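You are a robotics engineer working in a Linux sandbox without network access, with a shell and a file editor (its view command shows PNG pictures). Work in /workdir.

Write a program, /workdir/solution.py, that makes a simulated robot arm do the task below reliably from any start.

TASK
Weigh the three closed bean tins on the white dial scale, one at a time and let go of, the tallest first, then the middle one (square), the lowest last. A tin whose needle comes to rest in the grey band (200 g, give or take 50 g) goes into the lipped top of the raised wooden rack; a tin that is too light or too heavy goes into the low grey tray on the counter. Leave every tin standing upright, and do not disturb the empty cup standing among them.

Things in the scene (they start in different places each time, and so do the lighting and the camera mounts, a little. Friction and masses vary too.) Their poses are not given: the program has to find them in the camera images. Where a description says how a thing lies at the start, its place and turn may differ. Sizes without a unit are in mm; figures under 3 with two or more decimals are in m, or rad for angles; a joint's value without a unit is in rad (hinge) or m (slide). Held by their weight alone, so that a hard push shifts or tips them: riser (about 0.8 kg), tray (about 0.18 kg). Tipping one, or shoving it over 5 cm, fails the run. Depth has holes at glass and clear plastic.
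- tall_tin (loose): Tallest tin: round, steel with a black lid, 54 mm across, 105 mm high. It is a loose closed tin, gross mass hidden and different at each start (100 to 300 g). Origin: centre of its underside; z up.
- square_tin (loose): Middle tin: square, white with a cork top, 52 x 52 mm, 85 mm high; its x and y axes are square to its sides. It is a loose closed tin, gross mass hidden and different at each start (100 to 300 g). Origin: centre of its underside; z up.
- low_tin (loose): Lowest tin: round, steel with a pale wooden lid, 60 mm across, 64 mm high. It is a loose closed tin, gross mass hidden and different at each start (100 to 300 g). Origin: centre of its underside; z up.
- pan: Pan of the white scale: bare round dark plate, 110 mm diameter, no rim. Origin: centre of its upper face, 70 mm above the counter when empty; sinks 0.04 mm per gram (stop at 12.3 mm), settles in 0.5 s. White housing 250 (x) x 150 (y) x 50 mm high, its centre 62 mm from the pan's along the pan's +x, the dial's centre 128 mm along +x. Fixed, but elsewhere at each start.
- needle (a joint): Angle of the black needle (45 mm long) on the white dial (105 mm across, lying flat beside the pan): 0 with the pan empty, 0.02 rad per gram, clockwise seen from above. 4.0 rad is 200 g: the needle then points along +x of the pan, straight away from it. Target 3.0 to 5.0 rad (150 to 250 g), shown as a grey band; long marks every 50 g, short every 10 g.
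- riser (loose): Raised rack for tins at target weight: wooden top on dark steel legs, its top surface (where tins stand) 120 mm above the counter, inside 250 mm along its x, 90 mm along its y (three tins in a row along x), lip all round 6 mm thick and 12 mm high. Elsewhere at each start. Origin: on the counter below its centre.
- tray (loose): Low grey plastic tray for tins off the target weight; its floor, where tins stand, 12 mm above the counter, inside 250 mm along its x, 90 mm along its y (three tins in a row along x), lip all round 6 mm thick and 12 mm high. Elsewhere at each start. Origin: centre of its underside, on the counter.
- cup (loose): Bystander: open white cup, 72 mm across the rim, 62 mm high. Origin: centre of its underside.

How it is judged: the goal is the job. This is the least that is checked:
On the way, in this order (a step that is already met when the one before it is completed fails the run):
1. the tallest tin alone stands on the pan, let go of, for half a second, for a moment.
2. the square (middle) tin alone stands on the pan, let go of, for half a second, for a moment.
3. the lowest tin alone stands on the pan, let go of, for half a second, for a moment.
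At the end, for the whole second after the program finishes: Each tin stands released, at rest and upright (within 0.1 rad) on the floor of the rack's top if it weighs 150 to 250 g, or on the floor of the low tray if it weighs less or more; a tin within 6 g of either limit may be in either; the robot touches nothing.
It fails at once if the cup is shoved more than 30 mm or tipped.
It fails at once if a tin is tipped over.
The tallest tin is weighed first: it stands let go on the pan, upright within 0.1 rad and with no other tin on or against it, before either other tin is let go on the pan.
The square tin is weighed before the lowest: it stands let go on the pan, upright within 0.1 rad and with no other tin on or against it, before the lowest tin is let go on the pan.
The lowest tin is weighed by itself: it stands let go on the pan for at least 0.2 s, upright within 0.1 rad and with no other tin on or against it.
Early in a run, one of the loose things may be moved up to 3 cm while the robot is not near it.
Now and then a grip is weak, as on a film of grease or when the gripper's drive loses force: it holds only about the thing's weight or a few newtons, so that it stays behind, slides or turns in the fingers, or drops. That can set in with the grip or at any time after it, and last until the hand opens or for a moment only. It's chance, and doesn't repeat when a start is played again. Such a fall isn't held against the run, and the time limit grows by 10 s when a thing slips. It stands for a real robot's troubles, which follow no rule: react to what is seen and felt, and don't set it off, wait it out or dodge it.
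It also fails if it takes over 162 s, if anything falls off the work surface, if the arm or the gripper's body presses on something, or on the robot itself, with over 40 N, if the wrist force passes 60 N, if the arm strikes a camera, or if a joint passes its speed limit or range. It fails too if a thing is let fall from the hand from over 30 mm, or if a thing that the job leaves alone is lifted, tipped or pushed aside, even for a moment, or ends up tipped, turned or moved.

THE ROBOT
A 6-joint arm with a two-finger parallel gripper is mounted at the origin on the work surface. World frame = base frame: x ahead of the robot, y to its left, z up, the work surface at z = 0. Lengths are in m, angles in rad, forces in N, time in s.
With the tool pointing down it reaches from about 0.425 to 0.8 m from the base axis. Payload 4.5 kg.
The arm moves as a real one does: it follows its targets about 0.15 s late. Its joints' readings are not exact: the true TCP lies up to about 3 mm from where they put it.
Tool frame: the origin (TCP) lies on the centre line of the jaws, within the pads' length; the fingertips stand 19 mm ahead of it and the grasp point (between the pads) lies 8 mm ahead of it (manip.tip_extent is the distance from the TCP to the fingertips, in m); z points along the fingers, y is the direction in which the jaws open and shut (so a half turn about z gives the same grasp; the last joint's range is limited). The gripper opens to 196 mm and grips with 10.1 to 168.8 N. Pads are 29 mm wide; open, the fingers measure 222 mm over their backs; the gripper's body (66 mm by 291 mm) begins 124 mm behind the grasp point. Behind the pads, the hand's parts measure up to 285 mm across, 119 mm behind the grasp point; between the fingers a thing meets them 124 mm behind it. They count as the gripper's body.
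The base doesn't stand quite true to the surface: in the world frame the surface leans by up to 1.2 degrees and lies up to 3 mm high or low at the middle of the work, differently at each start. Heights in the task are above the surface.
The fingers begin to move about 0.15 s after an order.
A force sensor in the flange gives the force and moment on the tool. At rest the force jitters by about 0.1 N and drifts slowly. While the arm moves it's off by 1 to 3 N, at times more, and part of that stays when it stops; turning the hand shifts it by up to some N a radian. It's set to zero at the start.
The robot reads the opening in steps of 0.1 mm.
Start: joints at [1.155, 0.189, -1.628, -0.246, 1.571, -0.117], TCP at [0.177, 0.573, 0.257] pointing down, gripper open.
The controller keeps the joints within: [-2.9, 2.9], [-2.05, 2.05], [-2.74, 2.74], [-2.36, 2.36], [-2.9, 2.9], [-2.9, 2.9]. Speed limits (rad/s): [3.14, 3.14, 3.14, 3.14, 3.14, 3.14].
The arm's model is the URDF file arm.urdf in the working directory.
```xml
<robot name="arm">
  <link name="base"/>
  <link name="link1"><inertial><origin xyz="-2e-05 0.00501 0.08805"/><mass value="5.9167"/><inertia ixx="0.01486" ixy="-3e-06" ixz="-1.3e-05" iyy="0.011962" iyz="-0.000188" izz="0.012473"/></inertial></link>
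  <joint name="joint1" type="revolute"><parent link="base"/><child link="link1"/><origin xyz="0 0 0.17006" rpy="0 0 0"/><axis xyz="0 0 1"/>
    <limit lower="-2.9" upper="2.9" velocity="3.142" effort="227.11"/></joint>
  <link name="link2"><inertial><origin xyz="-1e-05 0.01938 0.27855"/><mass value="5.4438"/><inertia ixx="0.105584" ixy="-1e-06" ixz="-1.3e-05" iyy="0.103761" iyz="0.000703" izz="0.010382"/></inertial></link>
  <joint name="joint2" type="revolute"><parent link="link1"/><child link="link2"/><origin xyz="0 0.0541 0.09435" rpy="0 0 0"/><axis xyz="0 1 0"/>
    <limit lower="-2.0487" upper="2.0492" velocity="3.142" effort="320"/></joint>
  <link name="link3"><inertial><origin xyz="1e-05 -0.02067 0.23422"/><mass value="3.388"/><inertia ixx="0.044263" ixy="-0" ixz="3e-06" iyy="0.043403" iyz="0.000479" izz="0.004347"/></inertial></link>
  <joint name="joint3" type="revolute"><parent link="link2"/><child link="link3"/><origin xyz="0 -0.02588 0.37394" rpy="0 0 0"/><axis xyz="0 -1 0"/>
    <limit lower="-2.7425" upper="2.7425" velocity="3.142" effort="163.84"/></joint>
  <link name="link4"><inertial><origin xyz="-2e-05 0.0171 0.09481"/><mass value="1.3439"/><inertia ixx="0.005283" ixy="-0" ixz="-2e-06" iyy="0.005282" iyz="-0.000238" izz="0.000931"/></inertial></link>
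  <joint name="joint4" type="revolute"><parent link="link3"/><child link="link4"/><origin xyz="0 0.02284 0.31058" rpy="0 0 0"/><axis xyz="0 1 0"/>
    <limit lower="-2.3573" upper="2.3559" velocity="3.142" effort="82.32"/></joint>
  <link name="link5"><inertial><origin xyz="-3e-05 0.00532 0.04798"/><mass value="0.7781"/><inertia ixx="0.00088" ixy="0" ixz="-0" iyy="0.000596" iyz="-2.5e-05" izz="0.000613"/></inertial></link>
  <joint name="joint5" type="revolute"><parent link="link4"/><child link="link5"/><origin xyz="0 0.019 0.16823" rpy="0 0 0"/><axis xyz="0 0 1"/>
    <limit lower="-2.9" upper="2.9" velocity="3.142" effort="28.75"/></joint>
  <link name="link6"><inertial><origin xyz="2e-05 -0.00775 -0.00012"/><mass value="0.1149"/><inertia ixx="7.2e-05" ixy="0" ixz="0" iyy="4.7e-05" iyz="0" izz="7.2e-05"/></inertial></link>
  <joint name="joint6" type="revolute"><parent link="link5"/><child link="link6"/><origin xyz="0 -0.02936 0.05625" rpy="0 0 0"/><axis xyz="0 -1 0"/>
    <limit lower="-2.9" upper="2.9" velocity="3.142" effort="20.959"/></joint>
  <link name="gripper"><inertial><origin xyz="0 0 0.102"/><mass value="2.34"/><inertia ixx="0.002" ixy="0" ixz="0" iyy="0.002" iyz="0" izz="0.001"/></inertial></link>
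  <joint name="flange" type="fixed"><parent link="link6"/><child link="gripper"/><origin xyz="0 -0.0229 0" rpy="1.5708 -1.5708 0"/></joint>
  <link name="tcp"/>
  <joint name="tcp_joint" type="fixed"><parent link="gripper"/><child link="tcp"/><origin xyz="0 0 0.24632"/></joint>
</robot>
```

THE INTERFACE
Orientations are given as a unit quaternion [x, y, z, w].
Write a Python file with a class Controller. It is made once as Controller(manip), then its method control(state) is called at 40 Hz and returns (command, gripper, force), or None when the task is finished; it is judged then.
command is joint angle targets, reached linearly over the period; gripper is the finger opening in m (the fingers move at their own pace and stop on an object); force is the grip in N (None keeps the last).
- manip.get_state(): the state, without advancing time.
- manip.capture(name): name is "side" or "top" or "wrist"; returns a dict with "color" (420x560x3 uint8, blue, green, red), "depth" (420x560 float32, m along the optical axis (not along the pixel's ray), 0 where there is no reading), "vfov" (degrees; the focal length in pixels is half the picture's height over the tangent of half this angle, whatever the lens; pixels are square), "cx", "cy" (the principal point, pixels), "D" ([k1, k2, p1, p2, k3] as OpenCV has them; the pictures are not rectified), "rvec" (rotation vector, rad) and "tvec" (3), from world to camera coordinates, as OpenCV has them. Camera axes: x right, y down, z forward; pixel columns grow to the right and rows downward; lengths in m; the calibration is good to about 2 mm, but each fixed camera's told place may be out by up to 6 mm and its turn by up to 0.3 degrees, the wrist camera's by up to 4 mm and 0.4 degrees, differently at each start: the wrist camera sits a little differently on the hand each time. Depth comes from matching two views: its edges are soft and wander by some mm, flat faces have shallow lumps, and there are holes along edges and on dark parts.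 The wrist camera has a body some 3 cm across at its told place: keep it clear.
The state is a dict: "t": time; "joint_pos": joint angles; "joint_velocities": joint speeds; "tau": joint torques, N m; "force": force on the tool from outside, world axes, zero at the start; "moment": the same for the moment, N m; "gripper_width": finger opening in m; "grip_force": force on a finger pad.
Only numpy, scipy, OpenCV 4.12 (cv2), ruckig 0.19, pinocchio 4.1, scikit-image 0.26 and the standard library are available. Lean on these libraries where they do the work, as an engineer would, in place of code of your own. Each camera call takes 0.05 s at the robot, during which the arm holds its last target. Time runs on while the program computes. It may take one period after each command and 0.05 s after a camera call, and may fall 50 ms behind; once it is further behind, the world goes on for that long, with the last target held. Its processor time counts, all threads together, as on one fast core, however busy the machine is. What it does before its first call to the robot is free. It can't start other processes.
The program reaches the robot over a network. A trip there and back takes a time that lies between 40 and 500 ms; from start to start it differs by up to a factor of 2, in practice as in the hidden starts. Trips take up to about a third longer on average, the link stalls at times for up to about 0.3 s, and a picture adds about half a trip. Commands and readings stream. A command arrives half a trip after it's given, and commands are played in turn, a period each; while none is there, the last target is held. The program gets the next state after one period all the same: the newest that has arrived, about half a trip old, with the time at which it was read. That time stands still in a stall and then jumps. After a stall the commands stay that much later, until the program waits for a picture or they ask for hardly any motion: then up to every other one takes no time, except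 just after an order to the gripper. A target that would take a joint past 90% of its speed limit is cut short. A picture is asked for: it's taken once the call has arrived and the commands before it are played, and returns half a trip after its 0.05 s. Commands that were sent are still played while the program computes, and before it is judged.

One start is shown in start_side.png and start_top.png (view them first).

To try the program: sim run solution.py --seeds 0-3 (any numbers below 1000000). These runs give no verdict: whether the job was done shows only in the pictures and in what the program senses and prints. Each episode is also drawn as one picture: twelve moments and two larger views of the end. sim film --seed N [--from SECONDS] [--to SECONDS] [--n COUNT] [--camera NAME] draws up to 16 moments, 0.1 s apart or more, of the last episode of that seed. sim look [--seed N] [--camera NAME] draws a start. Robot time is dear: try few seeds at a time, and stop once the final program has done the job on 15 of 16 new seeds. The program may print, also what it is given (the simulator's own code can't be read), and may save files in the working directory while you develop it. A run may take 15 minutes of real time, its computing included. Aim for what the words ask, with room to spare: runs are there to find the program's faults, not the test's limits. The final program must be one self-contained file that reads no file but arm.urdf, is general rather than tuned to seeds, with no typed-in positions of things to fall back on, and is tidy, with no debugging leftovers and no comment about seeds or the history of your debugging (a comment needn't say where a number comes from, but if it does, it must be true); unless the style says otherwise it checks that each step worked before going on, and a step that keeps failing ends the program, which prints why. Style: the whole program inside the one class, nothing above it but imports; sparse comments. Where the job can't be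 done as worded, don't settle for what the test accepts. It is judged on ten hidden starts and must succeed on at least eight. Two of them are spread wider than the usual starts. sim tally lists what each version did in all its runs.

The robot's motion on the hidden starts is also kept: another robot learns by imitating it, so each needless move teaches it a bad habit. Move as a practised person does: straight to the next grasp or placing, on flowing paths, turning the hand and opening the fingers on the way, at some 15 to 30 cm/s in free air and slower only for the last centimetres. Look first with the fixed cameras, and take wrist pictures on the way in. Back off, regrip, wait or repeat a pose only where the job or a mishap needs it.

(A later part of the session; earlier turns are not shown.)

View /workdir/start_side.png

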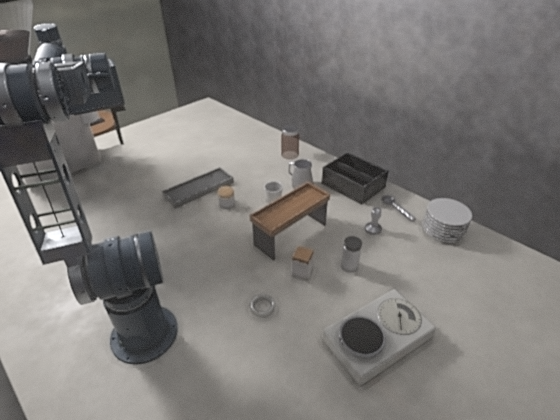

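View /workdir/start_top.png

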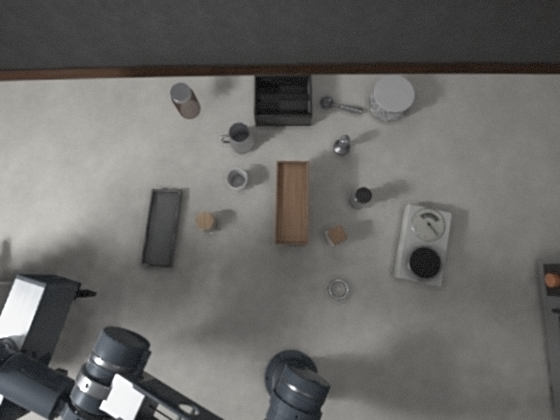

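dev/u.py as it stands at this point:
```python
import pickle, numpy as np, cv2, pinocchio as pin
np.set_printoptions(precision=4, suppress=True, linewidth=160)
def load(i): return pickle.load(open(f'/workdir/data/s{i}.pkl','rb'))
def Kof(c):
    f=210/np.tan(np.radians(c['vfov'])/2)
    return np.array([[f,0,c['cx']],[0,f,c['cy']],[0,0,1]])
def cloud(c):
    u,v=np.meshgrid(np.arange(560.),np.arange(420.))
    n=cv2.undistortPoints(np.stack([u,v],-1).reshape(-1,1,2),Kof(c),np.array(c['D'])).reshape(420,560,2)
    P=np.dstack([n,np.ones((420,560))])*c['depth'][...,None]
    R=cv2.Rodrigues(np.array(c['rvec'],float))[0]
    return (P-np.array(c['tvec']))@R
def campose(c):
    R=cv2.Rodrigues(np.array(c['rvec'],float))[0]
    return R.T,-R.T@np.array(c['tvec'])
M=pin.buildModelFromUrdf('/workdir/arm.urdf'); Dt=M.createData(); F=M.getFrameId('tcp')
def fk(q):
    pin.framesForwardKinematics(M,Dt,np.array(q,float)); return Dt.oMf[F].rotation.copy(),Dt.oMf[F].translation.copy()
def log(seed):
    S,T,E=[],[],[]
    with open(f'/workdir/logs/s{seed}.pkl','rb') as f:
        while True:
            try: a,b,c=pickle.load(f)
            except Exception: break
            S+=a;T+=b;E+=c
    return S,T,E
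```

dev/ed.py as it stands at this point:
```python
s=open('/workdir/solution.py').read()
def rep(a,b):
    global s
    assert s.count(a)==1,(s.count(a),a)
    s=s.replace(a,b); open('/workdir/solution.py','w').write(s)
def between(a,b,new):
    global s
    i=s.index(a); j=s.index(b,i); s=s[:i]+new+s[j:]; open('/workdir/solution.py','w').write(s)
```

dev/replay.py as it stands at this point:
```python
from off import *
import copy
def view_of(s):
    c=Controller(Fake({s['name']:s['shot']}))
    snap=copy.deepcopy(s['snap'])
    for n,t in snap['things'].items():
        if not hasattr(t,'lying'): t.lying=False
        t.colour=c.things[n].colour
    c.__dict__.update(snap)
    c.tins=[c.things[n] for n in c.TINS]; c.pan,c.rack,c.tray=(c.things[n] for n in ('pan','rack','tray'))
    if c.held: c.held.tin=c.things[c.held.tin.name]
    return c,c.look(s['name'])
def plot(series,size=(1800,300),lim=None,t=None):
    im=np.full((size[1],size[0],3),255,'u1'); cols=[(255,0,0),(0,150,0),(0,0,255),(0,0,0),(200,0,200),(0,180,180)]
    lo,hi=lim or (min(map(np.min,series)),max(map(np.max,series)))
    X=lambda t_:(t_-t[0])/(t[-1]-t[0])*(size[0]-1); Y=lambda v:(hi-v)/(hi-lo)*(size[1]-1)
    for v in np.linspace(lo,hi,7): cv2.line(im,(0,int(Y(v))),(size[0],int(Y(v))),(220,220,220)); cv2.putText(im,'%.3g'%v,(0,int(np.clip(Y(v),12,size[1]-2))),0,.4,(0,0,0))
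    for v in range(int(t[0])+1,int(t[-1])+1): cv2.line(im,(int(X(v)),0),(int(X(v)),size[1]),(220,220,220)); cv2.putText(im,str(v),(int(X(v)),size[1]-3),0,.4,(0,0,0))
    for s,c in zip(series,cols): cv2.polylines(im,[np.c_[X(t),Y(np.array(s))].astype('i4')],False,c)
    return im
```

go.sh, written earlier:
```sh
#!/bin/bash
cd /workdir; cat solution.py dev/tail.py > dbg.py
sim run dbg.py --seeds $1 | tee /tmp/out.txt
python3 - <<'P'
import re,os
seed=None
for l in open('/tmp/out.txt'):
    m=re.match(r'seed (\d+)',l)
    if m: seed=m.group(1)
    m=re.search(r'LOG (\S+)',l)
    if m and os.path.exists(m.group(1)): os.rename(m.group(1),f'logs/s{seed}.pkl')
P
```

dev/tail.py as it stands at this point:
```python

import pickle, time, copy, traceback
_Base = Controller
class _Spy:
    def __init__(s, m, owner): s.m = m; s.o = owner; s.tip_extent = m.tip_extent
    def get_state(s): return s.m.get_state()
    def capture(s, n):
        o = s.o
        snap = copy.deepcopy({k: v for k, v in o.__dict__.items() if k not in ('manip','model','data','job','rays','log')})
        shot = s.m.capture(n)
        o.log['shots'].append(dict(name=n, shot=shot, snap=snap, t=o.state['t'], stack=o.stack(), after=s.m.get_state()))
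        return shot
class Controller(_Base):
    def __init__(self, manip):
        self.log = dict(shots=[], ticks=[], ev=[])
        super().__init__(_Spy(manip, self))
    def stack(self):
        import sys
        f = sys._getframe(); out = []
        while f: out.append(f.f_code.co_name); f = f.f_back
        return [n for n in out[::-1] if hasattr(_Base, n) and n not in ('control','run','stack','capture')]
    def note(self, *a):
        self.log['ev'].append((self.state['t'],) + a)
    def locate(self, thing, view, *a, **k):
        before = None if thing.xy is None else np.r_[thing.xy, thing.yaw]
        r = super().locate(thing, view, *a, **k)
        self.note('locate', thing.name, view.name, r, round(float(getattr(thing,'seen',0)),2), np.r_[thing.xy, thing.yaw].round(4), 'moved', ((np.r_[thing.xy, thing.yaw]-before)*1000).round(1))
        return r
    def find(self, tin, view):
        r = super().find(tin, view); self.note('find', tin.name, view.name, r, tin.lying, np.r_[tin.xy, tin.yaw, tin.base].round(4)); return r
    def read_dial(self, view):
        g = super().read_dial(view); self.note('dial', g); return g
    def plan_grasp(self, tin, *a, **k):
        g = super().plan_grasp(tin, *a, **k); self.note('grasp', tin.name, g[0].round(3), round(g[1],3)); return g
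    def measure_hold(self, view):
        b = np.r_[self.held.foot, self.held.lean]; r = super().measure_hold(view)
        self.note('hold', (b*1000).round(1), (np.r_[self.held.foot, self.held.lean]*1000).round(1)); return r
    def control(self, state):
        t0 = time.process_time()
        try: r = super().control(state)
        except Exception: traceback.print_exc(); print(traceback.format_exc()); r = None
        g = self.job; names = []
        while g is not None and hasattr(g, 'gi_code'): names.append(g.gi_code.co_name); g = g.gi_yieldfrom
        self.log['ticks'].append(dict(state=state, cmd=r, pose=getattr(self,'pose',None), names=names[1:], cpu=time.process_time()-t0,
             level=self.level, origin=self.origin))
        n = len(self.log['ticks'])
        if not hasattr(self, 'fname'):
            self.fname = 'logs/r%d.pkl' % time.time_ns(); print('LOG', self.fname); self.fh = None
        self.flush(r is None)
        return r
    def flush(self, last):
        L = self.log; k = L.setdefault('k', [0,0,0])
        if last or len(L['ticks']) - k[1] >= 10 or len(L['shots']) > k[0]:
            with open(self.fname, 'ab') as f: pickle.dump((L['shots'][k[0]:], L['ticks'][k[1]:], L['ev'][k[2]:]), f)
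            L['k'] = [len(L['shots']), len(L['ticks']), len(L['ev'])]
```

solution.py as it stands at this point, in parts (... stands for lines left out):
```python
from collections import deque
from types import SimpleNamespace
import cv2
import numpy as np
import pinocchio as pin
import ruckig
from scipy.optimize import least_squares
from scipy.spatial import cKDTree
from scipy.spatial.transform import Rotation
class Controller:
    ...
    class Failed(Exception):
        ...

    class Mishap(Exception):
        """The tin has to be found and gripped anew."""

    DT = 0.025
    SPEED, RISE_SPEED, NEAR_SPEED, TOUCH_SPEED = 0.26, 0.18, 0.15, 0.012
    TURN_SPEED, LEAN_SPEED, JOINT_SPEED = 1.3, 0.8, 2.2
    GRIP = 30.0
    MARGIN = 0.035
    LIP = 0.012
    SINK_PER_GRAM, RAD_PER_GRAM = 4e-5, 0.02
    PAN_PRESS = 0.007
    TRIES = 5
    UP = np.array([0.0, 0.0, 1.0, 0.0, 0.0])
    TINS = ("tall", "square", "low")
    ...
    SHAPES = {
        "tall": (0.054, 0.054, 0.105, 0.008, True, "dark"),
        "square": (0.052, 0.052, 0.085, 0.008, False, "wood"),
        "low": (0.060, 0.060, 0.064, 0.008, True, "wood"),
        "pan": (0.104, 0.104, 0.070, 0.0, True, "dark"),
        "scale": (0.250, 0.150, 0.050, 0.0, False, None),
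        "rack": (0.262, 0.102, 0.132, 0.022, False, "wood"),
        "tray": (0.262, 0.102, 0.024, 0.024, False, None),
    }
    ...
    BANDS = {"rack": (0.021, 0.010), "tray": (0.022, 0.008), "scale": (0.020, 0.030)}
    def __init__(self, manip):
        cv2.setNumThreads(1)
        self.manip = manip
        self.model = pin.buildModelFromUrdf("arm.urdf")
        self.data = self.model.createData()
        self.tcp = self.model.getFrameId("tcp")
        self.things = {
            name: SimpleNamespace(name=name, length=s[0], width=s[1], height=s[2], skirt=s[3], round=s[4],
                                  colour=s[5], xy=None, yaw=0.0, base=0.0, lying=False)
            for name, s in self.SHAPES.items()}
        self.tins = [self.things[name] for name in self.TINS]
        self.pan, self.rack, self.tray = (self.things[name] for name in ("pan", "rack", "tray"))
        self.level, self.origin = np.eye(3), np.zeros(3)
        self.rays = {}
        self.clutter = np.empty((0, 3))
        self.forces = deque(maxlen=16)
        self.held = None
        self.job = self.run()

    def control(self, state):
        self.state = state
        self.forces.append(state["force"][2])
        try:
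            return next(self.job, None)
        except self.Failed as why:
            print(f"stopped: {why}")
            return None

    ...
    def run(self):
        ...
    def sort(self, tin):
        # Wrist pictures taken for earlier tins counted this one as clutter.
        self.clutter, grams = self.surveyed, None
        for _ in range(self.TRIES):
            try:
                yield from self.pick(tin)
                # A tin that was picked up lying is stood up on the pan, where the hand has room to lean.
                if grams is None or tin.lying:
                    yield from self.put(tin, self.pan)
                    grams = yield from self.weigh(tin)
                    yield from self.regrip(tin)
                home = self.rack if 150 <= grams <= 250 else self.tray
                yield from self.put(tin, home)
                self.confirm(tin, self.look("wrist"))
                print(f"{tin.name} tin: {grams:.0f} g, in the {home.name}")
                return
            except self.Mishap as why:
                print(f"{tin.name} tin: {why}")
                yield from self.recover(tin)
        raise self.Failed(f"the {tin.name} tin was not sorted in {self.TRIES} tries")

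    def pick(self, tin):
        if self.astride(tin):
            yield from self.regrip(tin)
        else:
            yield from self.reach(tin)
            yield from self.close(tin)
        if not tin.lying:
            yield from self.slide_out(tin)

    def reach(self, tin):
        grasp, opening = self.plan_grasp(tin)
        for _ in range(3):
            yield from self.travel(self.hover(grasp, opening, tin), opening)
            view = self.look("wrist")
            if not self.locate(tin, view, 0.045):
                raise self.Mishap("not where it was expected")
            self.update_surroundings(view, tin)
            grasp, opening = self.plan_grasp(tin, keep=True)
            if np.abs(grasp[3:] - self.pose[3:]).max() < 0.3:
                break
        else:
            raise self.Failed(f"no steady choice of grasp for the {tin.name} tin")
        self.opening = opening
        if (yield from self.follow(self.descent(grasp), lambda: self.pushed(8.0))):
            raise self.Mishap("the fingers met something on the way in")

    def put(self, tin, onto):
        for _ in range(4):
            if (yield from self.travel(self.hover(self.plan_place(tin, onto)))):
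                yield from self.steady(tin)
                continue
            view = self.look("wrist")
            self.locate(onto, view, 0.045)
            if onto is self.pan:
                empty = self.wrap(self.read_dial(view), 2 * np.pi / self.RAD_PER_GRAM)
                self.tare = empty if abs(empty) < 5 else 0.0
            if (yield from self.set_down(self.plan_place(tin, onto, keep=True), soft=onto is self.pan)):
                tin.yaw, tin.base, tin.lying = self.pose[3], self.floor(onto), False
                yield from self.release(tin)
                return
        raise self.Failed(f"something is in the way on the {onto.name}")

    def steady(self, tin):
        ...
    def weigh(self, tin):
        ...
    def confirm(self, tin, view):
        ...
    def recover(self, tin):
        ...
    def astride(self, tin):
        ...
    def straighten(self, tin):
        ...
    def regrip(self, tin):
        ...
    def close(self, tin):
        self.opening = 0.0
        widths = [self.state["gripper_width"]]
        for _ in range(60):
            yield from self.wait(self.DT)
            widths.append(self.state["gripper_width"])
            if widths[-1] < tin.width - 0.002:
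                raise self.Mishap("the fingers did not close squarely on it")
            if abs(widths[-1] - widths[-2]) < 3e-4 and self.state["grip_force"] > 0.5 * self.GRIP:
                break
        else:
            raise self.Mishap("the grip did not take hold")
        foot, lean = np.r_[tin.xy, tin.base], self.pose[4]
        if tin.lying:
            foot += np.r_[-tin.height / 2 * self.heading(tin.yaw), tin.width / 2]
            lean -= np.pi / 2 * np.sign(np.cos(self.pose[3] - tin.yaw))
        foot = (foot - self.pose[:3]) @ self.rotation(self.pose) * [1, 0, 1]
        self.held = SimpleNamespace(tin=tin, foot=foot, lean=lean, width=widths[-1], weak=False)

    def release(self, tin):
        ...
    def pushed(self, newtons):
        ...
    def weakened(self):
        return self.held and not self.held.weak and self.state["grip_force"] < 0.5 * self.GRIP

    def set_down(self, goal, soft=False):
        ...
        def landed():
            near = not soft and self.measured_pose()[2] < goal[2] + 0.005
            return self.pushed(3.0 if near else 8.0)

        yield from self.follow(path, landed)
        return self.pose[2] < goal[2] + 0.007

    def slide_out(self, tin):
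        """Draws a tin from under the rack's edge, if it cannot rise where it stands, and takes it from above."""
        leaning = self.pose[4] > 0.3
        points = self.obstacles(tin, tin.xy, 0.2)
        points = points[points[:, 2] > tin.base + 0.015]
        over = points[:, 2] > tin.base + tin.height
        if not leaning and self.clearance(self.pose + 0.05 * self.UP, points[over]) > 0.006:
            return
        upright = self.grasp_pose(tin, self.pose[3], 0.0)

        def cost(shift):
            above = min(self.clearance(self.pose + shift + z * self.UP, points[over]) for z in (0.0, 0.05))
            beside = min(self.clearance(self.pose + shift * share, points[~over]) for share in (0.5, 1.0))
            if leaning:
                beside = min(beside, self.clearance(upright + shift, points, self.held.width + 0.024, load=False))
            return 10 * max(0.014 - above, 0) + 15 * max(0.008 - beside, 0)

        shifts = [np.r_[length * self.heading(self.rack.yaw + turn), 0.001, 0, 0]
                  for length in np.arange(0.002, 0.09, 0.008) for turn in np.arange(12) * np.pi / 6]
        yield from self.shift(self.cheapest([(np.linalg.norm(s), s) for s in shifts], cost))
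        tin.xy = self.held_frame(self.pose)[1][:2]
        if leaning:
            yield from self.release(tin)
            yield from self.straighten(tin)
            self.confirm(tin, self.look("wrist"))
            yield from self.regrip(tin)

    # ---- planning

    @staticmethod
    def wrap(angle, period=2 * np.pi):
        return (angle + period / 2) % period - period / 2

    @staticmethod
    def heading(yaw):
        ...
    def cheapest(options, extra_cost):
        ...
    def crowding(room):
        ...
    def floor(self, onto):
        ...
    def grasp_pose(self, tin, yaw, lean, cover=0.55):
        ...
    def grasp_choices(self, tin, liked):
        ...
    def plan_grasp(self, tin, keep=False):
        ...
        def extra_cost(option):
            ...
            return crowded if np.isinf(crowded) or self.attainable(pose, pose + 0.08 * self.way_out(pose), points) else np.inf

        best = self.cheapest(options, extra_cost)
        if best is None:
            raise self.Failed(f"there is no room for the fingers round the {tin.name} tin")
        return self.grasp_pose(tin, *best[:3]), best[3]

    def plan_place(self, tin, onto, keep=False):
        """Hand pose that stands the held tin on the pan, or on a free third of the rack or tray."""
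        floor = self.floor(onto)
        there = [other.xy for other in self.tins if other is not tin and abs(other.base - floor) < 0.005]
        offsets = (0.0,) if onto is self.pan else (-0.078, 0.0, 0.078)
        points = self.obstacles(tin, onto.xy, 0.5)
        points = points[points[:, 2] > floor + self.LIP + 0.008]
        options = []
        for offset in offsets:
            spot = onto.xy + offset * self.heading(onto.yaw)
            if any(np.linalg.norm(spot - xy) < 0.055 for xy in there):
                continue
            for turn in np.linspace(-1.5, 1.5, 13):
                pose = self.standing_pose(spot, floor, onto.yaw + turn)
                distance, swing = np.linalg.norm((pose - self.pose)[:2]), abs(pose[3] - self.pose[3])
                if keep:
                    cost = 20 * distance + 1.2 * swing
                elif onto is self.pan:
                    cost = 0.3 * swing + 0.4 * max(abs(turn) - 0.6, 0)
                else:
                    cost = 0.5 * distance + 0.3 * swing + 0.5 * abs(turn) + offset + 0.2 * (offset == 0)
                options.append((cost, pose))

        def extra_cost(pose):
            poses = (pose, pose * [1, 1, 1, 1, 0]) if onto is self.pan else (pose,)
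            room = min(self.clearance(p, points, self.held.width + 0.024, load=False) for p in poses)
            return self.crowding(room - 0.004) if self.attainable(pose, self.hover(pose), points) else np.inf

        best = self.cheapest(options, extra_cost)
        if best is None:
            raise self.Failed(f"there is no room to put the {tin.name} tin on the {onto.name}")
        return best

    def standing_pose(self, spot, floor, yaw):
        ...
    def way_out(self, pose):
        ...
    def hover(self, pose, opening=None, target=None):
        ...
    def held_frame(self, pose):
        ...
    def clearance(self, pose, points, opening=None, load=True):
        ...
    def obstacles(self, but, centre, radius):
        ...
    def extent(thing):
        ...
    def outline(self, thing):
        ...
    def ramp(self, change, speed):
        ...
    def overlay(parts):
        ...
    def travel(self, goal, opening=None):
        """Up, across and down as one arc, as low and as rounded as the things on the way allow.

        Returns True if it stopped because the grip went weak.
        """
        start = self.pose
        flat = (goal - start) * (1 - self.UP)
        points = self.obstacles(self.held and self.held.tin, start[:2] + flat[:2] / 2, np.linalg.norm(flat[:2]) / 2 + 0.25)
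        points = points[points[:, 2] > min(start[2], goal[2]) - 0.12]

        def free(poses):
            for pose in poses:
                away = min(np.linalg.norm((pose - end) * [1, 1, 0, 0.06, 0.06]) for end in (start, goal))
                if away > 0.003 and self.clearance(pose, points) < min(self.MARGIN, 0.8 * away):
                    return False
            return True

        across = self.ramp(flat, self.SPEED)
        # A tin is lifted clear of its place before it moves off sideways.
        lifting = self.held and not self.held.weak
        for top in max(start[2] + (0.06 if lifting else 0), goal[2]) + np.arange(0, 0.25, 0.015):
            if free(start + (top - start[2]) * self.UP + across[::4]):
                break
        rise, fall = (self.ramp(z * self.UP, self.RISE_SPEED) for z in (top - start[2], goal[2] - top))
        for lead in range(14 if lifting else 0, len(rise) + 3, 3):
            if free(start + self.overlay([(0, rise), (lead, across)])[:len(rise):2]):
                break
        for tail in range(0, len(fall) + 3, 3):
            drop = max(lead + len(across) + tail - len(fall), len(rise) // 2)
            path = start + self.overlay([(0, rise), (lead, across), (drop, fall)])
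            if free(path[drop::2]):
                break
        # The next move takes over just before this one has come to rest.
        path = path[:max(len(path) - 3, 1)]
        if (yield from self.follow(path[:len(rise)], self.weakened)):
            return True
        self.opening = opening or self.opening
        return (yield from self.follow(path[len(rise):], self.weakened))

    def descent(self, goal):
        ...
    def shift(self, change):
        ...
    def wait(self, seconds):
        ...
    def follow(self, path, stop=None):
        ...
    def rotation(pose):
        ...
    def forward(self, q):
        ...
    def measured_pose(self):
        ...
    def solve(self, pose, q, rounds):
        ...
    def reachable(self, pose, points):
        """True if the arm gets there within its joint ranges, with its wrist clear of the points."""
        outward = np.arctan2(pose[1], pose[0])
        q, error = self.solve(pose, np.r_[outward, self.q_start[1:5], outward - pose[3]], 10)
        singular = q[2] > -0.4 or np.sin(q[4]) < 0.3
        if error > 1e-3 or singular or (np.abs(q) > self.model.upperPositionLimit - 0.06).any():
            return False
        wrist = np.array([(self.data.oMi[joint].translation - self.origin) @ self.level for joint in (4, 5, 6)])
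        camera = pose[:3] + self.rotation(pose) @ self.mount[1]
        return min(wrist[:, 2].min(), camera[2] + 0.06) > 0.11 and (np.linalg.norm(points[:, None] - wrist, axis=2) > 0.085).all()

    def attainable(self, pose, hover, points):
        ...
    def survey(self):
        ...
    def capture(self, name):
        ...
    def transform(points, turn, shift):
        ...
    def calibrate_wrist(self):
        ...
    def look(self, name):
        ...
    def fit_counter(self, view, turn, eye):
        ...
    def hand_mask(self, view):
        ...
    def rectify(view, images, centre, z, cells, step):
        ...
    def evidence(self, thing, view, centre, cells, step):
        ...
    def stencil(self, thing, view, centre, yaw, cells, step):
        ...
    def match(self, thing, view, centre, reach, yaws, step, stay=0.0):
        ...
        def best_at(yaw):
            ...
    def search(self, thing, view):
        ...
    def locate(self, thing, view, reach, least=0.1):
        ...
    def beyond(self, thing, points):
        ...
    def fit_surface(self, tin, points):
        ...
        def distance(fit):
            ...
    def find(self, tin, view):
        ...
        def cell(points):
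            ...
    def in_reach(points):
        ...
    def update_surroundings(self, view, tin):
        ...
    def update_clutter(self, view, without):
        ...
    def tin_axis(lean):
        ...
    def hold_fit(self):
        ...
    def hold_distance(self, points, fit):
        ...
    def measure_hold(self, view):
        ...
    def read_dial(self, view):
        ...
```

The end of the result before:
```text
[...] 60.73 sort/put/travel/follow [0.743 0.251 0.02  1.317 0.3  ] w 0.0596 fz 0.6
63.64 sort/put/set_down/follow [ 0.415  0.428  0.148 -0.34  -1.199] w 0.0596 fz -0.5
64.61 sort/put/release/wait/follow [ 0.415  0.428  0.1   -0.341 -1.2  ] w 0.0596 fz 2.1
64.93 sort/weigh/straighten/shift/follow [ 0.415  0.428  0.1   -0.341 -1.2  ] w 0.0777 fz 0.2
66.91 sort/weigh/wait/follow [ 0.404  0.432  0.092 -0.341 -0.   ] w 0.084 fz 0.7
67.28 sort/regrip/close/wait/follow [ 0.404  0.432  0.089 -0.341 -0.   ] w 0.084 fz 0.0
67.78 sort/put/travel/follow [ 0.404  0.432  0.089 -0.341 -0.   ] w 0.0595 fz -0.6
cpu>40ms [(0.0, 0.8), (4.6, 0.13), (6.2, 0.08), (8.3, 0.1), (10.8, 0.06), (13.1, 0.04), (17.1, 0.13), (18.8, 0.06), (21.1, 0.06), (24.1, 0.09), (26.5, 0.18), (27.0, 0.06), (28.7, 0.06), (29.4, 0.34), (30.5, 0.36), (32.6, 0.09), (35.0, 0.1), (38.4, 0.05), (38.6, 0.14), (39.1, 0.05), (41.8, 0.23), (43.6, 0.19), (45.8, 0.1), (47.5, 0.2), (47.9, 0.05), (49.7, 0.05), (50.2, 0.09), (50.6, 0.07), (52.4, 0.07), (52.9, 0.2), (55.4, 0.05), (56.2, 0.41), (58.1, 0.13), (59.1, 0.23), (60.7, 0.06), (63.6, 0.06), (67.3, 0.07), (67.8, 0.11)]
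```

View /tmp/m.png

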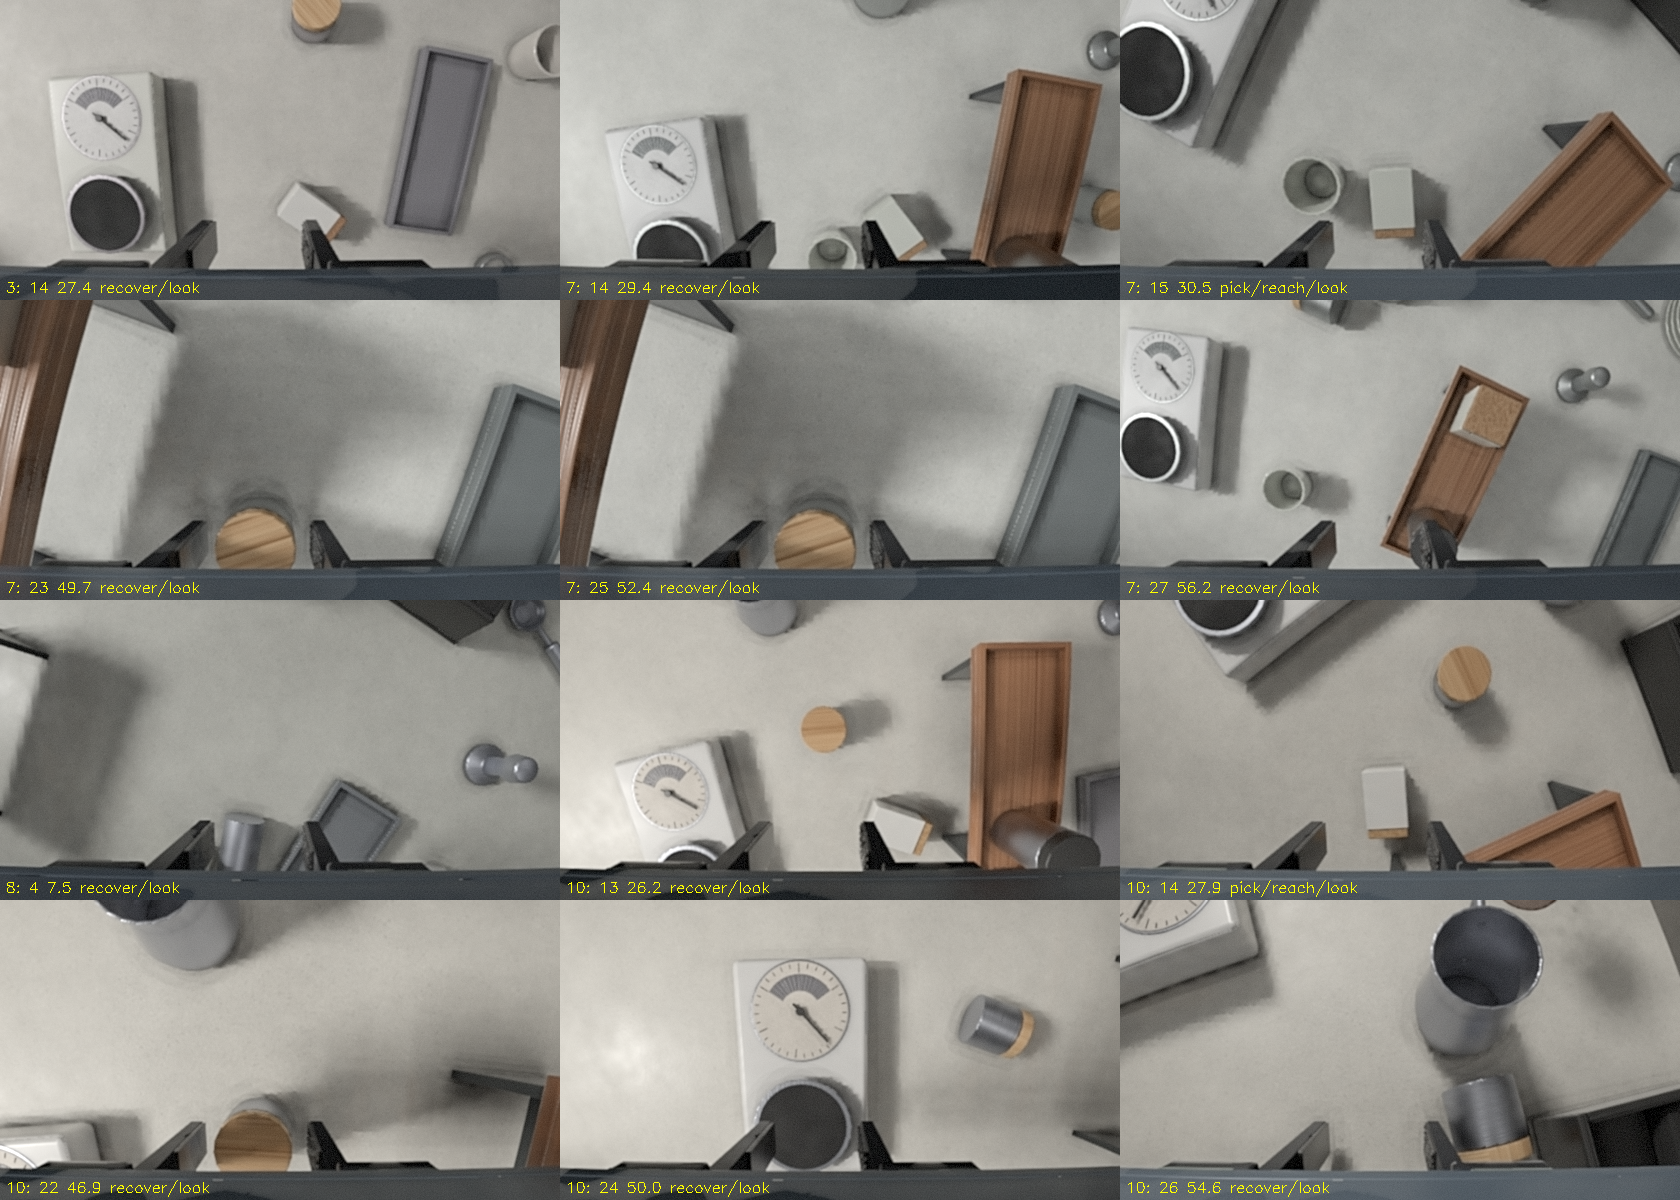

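```bash
cd /workdir; cat > dev/gf.py <<'E'
from u import *
import sys
for seed in sys.argv[1:]:
    S,T,E=log(int(seed))
    for i in range(1,len(T)):
        if 'steady' in T[i]['names'] and 'steady' not in T[i-1]['names']:
            print(seed,round(T[i]['state']['t'],1),[round(k['state']['grip_force']) for k in T[i-12:i+45]])
    g=[(round(k['state']['t'],1),round(k['state']['grip_force'])) for k in T if 'put' in k['names'] and 'release' not in k['names'] and 'steady' not in k['names'] and k['state']['grip_force']<26]
    print('  low elsewhere',g[:20])
E
python3 dev/gf.py 0 35 7 10 1 2 5 25 33
```

```text
0 8.1 [0, 0, 2, 30, 30, 30, 30, 30, 30, 30, 23, 16, 14, 13, 13, 13, 13, 13, 13, 13, 13, 13, 13, 13, 13, 13, 13, 13, 13, 13, 13, 13, 13, 13, 13, 13, 13, 13, 13, 13, 13, 13, 13, 13, 13, 13, 13, 13, 13, 13, 13, 13, 13, 13, 13, 13, 13]
  low elsewhere [(8.1, 23), (8.1, 16)]
35 26.5 [0, 0, 0, 3, 30, 30, 30, 30, 30, 30, 30, 17, 10, 8, 8, 8, 7, 7, 7, 7, 7, 7, 7, 7, 7, 7, 7, 7, 7, 7, 7, 7, 7, 7, 7, 7, 7, 7, 7, 7, 7, 7, 7, 7, 7, 7, 7, 7, 7, 7, 7, 7, 7, 7, 7, 7, 7]
  low elsewhere [(26.4, 17), (47.1, 19), (47.2, 16), (47.2, 15)]
7 8.1 [30, 30, 30, 30, 30, 30, 30, 30, 30, 30, 30, 30, 0, 0, 0, 0, 0, 0, 0, 0, 0, 30, 30, 30, 30, 30, 30, 30, 30, 30, 30, 30, 30, 30, 30, 30, 30, 30, 30, 30, 30, 30, 30, 30, 30, 30, 30, 30, 30, 30, 30, 30, 30, 30, 30, 30, 30]
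7 28.5 [30, 30, 30, 30, 30, 30, 30, 30, 30, 30, 30, 30, 0, 0, 0, 0, 0, 0, 0, 0, 0, 0, 0, 0, 0, 0, 0, 0, 0, 0, 0, 0, 0, 0, 0, 0, 0, 0, 0, 0, 0, 0, 0, 0, 0, 0, 0, 0, 0, 0, 0, 0, 0, 0, 0, 0, 0]
7 47.6 [0, 0, 0, 0, 33, 30, 30, 30, 30, 30, 30, 22, 12, 11, 10, 10, 10, 10, 10, 10, 10, 10, 10, 10, 10, 10, 10, 10, 10, 10, 10, 10, 10, 10, 10, 10, 10, 10, 10, 10, 10, 10, 10, 10, 10, 10, 10, 10, 10, 10, 10, 10, 10, 10, 10, 10, 10]
7 50.4 [0, 0, 0, 0, 29, 30, 30, 30, 30, 30, 30, 17, 7, 4, 3, 3, 3, 3, 3, 3, 3, 3, 3, 3, 3, 3, 3, 3, 3, 3, 3, 3, 3, 3, 3, 3, 3, 3, 3, 3, 3, 3, 3, 3, 3, 3, 3, 3, 3, 3, 3, 3, 3, 3, 3, 3, 3]
7 55.2 [30, 30, 30, 30, 30, 30, 30, 30, 30, 30, 30, 30, 0, 0, 0, 0, 0, 0, 0, 0, 0, 0, 0, 0, 0, 0, 0, 0, 0, 0, 0, 0, 0, 0, 0, 0, 0, 0, 0, 0, 0, 0, 0, 0, 0, 0, 0, 0, 0, 0, 0, 0, 0, 0, 0, 0, 0]
  low elsewhere [(8.3, 0), (28.7, 0), (47.6, 22), (50.4, 17), (55.4, 0)]
10 25.3 [30, 30, 30, 30, 30, 30, 30, 30, 30, 30, 30, 30, 0, 0, 0, 0, 0, 0, 0, 0, 0, 0, 0, 0, 0, 0, 0, 0, 0, 0, 0, 0, 0, 0, 0, 0, 0, 0, 0, 0, 0, 0, 0, 0, 0, 0, 0, 0, 0, 0, 0, 0, 0, 0, 0, 0, 0]
10 45.2 [0, 0, 0, 0, 0, 30, 30, 30, 30, 30, 30, 30, 14, 11, 10, 10, 9, 9, 9, 9, 9, 9, 9, 9, 9, 9, 9, 9, 9, 9, 30, 30, 30, 30, 30, 30, 30, 30, 30, 30, 30, 30, 30, 30, 30, 30, 30, 30, 30, 30, 30, 0, 0, 0, 0, 0, 0]
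10 49.0 [30, 30, 30, 30, 30, 30, 30, 30, 30, 30, 30, 30, 0, 0, 0, 0, 0, 0, 0, 0, 0, 0, 0, 0, 0, 0, 0, 0, 0, 0, 0, 0, 0, 0, 0, 0, 0, 0, 0, 0, 0, 0, 0, 0, 0, 0, 0, 0, 0, 0, 0, 0, 0, 0, 0, 0, 0]
  low elsewhere [(11.2, 23), (11.2, 22), (11.2, 22), (11.2, 21), (11.3, 21), (11.3, 21), (11.3, 21), (11.3, 21), (11.6, 21), (11.6, 21), (11.6, 21), (11.6, 21), (11.7, 21), (11.7, 21), (11.7, 21), (11.7, 21), (11.8, 21), (11.8, 21), (11.8, 21), (11.8, 21)]
  low elsewhere []
  low elsewhere [(6.7, 18), (6.7, 16)]
  low elsewhere []
  low elsewhere [(6.0, 25), (6.0, 22), (6.0, 21), (6.0, 21), (6.1, 21), (6.1, 21), (6.1, 20), (6.1, 20), (6.2, 20), (6.2, 20), (6.2, 20), (6.2, 20), (6.2, 20), (6.3, 20), (6.3, 20), (6.3, 20), (6.4, 20), (6.4, 20), (6.4, 20), (6.4, 20)]
  low elsewhere []
```

```bash
cd /workdir/dev; python3 - <<'E'
from ed import *
between("    def pick(self","    def reach(",'''    def pick(self, tin):
        """Ends with the tin gripped and free to rise; one under the rack's edge is drawn out first."""
        for _ in range(3):
            if self.astride(tin):
                yield from self.regrip(tin)
            else:
                yield from self.reach(tin)
                yield from self.close(tin)
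            if self.free_to_lift(tin):
                return
            yield from self.shift(self.plan_slide(tin))
            self.look("wrist")
            if self.free_to_lift(tin):
                return
            yield from self.release(tin)
            yield from self.straighten(tin)
            self.confirm(tin, self.look("wrist"))
        raise self.Failed(f"the {tin.name} tin could not be drawn clear")

''')
rep('''            view = self.look("wrist")
            if not self.locate(tin, view, 0.045):
''','''            view, expected = self.look("wrist"), tin.xy
            if not self.locate(tin, view, 0.045):
''')
rep('''            if np.abs(grasp[3:] - self.pose[3:]).max() < 0.3:
                break
        else:
            raise self.Failed(f"no steady choice of grasp for the {tin.name} tin")
''','''            rolling = tin.lying and np.linalg.norm(tin.xy - expected) > 0.008
            if np.abs(grasp[3:] - self.pose[3:]).max() < 0.3 and not rolling:
                break
        else:
            raise self.Mishap("keeps moving")
''')
rep('''            self.locate(onto, view, 0.045)
            if onto is self.pan:
                empty = self.wrap(self.read_dial(view), 2 * np.pi / self.RAD_PER_GRAM)
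                self.tare = empty if abs(empty) < 5 else 0.0
''','''            seen = self.locate(onto, view, 0.045)
            if onto is self.pan:
                empty = self.wrap(self.read_dial(view), 2 * np.pi / self.RAD_PER_GRAM)
                self.tare = empty if abs(empty) < 5 else 0.0
            elif not seen:
                continue
''')
rep('f"something is in the way on the {onto.name}"','f"the {onto.name} is not seen, or something is in the way on it"')
rep('''        self.look("wrist")
        if not tin.lying and np.linalg.norm(self.held_frame(self.pose)[1][:2] - tin.xy) < 0.025:
''','''        self.look("wrist")
        if not tin.lying and np.linalg.norm(self.held_frame(self.pose)[1][:2] - tin.xy) < 0.035:
''')
between("        widths = [self.state","        foot, lean = ",'''        width, touching = self.state["gripper_width"], 0
        for _ in range(80):
            yield from self.wait(self.DT)
            last, width = width, self.state["gripper_width"]
            touching += self.grips[-1] > 1
            if width < tin.width - 0.002:
                raise self.Mishap("the fingers did not close squarely on it")
            if abs(width - last) < 3e-4 and self.grips[-1] > self.FIRM:
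                break
            if touching > 12:
                raise self.Mishap("the grip is weak")
        else:
            raise self.Failed("the fingers do not close")
''')
rep("width=widths[-1]","width=width")
rep("    GRIP = 30.0\n","    GRIP, FIRM = 30.0, 24.0\n")
rep("self.forces = deque(maxlen=16)","self.forces, self.grips = deque(maxlen=16), deque(maxlen=4)")
rep('''        self.forces.append(state["force"][2])
''','''        self.forces.append(state["force"][2])
        self.grips.append(state["grip_force"])
''')
rep('self.state["grip_force"] < 0.5 * self.GRIP','max(self.grips) < self.FIRM')
between("    def slide_out(","    # ---- planning","")
rep('''    def plan_place(''','''    def free_to_lift(self, tin):
        points = self.obstacles(tin, tin.xy, 0.2)
        over = points[points[:, 2] > tin.base + tin.height]
        return tin.lying or (self.pose[4] < 0.3 and self.clearance(self.pose + 0.05 * self.UP, over) > 0.006)

    def plan_slide(self, tin):
        """The shortest sideways move to where the tin can rise and an upright hand has room."""
        points = self.obstacles(tin, tin.xy, 0.2)
        points = points[points[:, 2] > tin.base + 0.015]
        over = points[:, 2] > tin.base + tin.height
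        upright = self.grasp_pose(tin, self.pose[3], 0.0)

        def extra_cost(shift):
            above = min(self.clearance(self.pose + shift + z * self.UP, points[over]) for z in (0.0, 0.05))
            beside = min(self.clearance(self.pose + shift * share, points[~over]) for share in (0.5, 1.0))
            beside = min(beside, self.clearance(upright + shift, points, self.held.width + 0.024, load=False))
            return 10 * max(0.014 - above, 0) + 15 * max(0.008 - beside, 0)

        shifts = [np.r_[length * self.heading(self.rack.yaw + turn), 0.001, 0, 0]
                  for length in np.arange(0.002, 0.09, 0.008) for turn in np.arange(12) * np.pi / 6]
        return self.cheapest([(np.linalg.norm(shift), shift) for shift in shifts], extra_cost)

    def plan_place(''')
rep('''            yield from self.shift(self.plan_slide(tin))
            self.look("wrist")
''','''            yield from self.shift(self.plan_slide(tin))
            self.look("wrist")
            tin.xy = self.held_frame(self.pose)[1][:2]
''')
between("        rise, fall = (self.ramp","        # The next move takes",'''        rise = self.ramp((top - start[2]) * self.UP, self.RISE_SPEED)
        for lead in range(14 if lifting else 0, len(rise) + 3, 3):
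            if free(start + self.overlay([(0, rise), (lead, across)])[:len(rise):2]):
                break
        gradual = (top - goal[2]) / (len(across) * self.DT * np.array([0.7, 0.4])) + 1e-3
        endings = [(speed, 0) for speed in gradual[gradual < self.RISE_SPEED]]
        for speed, tail in endings + [(self.RISE_SPEED, tail) for tail in range(0, 80, 3)]:
            fall = self.ramp((goal[2] - top) * self.UP, speed)
            drop = max(lead + len(across) + tail - len(fall), len(rise) // 2)
            path = start + self.overlay([(0, rise), (lead, across), (drop, fall)])
            if tail >= len(fall) or free(path[drop::2]):
                break
''')
rep("np.abs(q) > self.model.upperPositionLimit - 0.06","np.abs(q) > self.model.upperPositionLimit - 0.04")
t=open('tail.py').read()
t=t.replace("with open(self.fname, 'ab')","with open(self.fname + '.%d' % (len(L['shots']) // 20), 'ab')")
open('tail.py','w').write(t)
t=open('go.sh').read()
t=t.replace("    if m and os.path.exists(m.group(1)): os.rename(m.group(1),f'logs/s{seed}.pkl')","    if m: os.system(f'cat {m.group(1)}.* > logs/s{seed}.pkl; rm {m.group(1)}.*')")
open('go.sh','w').write(t)
E
cat > runner.py <<'E'
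from replay import *
for name in sys.argv[1:]:
    if name[0]=='d': d=load(int(name[1:]))
    else: S,T,E=log(int(name)); d={'wrist':S[0]['shot'],'top':S[1]['shot'],'state':T[0]['state']}
    c=Controller(Fake(d)); c.state=d['state']; c.survey(); c.level=np.eye(3); c.origin=np.zeros(3); v=c.look('top'); out=''
    for n in ('tall','square','low','tray','scale','rack'):
        t=c.things[n]; step=.004 if n in c.TINS else .008; ctr=np.array([.5,0])
        first=c.match(t,v,ctr,.66,np.arange(-1.57,1.57,.26),step)
        ev=c.evidence
        def masked(th,vi,ce,cells,st):
            s=ev(th,vi,ce,cells,st); cv2.circle(s,tuple(((t.xy-ce)/st+cells).astype(int)),int(t.length*.6/st),-1,-1); return s
        c.evidence=masked; second=c.match(t,v,ctr,.66,np.arange(-1.57,1.57,.26),step); del c.evidence
        out+=f'{n} {first[2]:.2f}/{second[2]:.2f}{second[0].round(2) if second[2]>.1 else ""} '
    print(name,out)
E
export OMP_NUM_THREADS=1 OPENBLAS_NUM_THREADS=1; python3 runner.py d0 d1 d2 d3 d4 d5 d6 d7 d8 d9 d10 d11 25 33 35; cd ..; dev/go.sh 12,14,16,46
```

```text
d0 tall 0.24/0.02 square 0.50/0.02 low 0.63/0.02 tray 0.75/0.14[0.95 0.02] scale 0.85/0.02 rack 0.72/0.00 
d1 tall 0.49/0.09 square 0.40/0.06 low 0.56/0.07 tray 0.64/0.12[0.93 0.03] scale 0.80/0.02 rack 0.70/0.00 
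d2 tall 0.43/0.09 square 0.37/0.06 low 0.57/0.07 tray 0.79/0.12[0.96 0.01] scale 0.77/0.04 rack 0.69/0.00 
d3 tall 0.70/0.08 square 0.38/0.05 low 0.67/0.06 tray 0.72/0.10[-0.04  0.02] scale 0.85/0.04 rack 0.75/-0.00 
d4 tall 0.78/0.08 square 0.41/0.05 low 0.66/0.05 tray 0.67/0.11[0.93 0.02] scale 0.78/0.04 rack 0.71/0.00 
d5 tall 0.63/0.03 square 0.59/0.00 low 0.57/0.02 tray 0.73/0.06 scale 0.79/0.03 rack 0.69/-0.00 
d6 tall 0.60/0.09 square 0.40/0.07 low 0.53/0.07 tray 0.71/0.21[0.94 0.02] scale 0.82/0.01 rack 0.76/0.00 
d7 tall 0.61/0.08 square 0.45/0.05 low 0.71/0.05 tray 0.70/0.13[0.95 0.02] scale 0.86/0.03 rack 0.67/0.00 
d8 tall 0.46/0.03 square 0.40/0.06 low 0.54/0.06 tray 0.75/0.18[0.94 0.02] scale 0.80/0.02 rack 0.70/0.00 
d9 tall 0.58/0.09 square 0.59/0.07 low 0.60/0.07 tray 0.73/0.13[0.95 0.02] scale 0.83/0.02 rack 0.70/0.00 
d10 tall 0.83/0.23[0.05 0.02] square 0.50/0.00 low 0.54/0.00 tray 0.73/0.13[0.95 0.02] scale 0.87/0.03 rack 0.70/-0.00 
d11 tall 0.47/0.09 square 0.41/0.07 low 0.71/0.08 tray 0.70/0.09 scale 0.82/0.03 rack 0.70/-0.00 
25 tall 0.70/0.02 square 0.45/0.00 low 0.47/0.00 tray 0.77/0.14[0.95 0.02] scale 0.84/0.03 rack 0.74/-0.00 
33 tall 0.35/0.09 square 0.47/0.07 low 0.62/0.08 tray 0.76/0.10[0.94 0.02] scale 0.84/0.02 rack 0.75/0.00 
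35 tall 0.81/0.03 square 0.34/0.00 low 0.51/0.01 tray 0.77/0.13[0.94 0.02] scale 0.85/0.01 rack 0.70/0.00 
seed 12: ran (58.06 s, 0.82 s of it while the program computed)
  peaks (forces smoothed over 0.04 s; joint_speed as a share of its limit): {'wrist_N': 22.74, 'joint_speed': 0.44}
  printed:
    LOG logs/r1799227337323889365.pkl
    tall tin: the grip went weak
    tall tin: 281 g, in the tray
    square tin: the grip went weak
    square tin: 244 g, in the rack
    low tin: 220 g, in the rack
    all three tins weighed and sorted
seed 14: ran (52.68 s, 0.79 s of it while the program computed)
  peaks (forces smoothed over 0.04 s; joint_speed as a share of its limit): {'wrist_N': 18.68, 'joint_speed': 0.42}
  printed:
    LOG logs/r1799227336813867482.pkl
    tall tin: 158 g, in the rack
    square tin: 230 g, in the rack
    low tin: 237 g, in the rack
    all three tins weighed and sorted
seed 16: ran (49.42 s, 1.02 s of it while the program computed)
  peaks (forces smoothed over 0.04 s; joint_speed as a share of its limit): {'wrist_N': 11.33, 'joint_speed': 0.47}
  printed:
    LOG logs/r1799227335743176760.pkl
    tall tin: 231 g, in the rack
    square tin: 105 g, in the tray
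    low tin: 285 g, in the tray
    all three tins weighed and sorted
seed 46: ran (45.38 s, 0.66 s of it while the program computed)
  peaks (forces smoothed over 0.04 s; joint_speed as a share of its limit): {'wrist_N': 12.94, 'joint_speed': 0.38}
  printed:
    LOG logs/r1799227335113025342.pkl
    tall tin: 189 g, in the rack
    square tin: 288 g, in the tray
    low tin: 200 g, in the rack
    all three tins weighed and sorted
seed 12 drawn, picture: /workdir/pics/film_37_12.png
seed 14 drawn, picture: /workdir/pics/film_37_14.png
seed 16 drawn, picture: /workdir/pics/film_37_16.png
seed 46 drawn, picture: /workdir/pics/film_37_46.png
4 run
```

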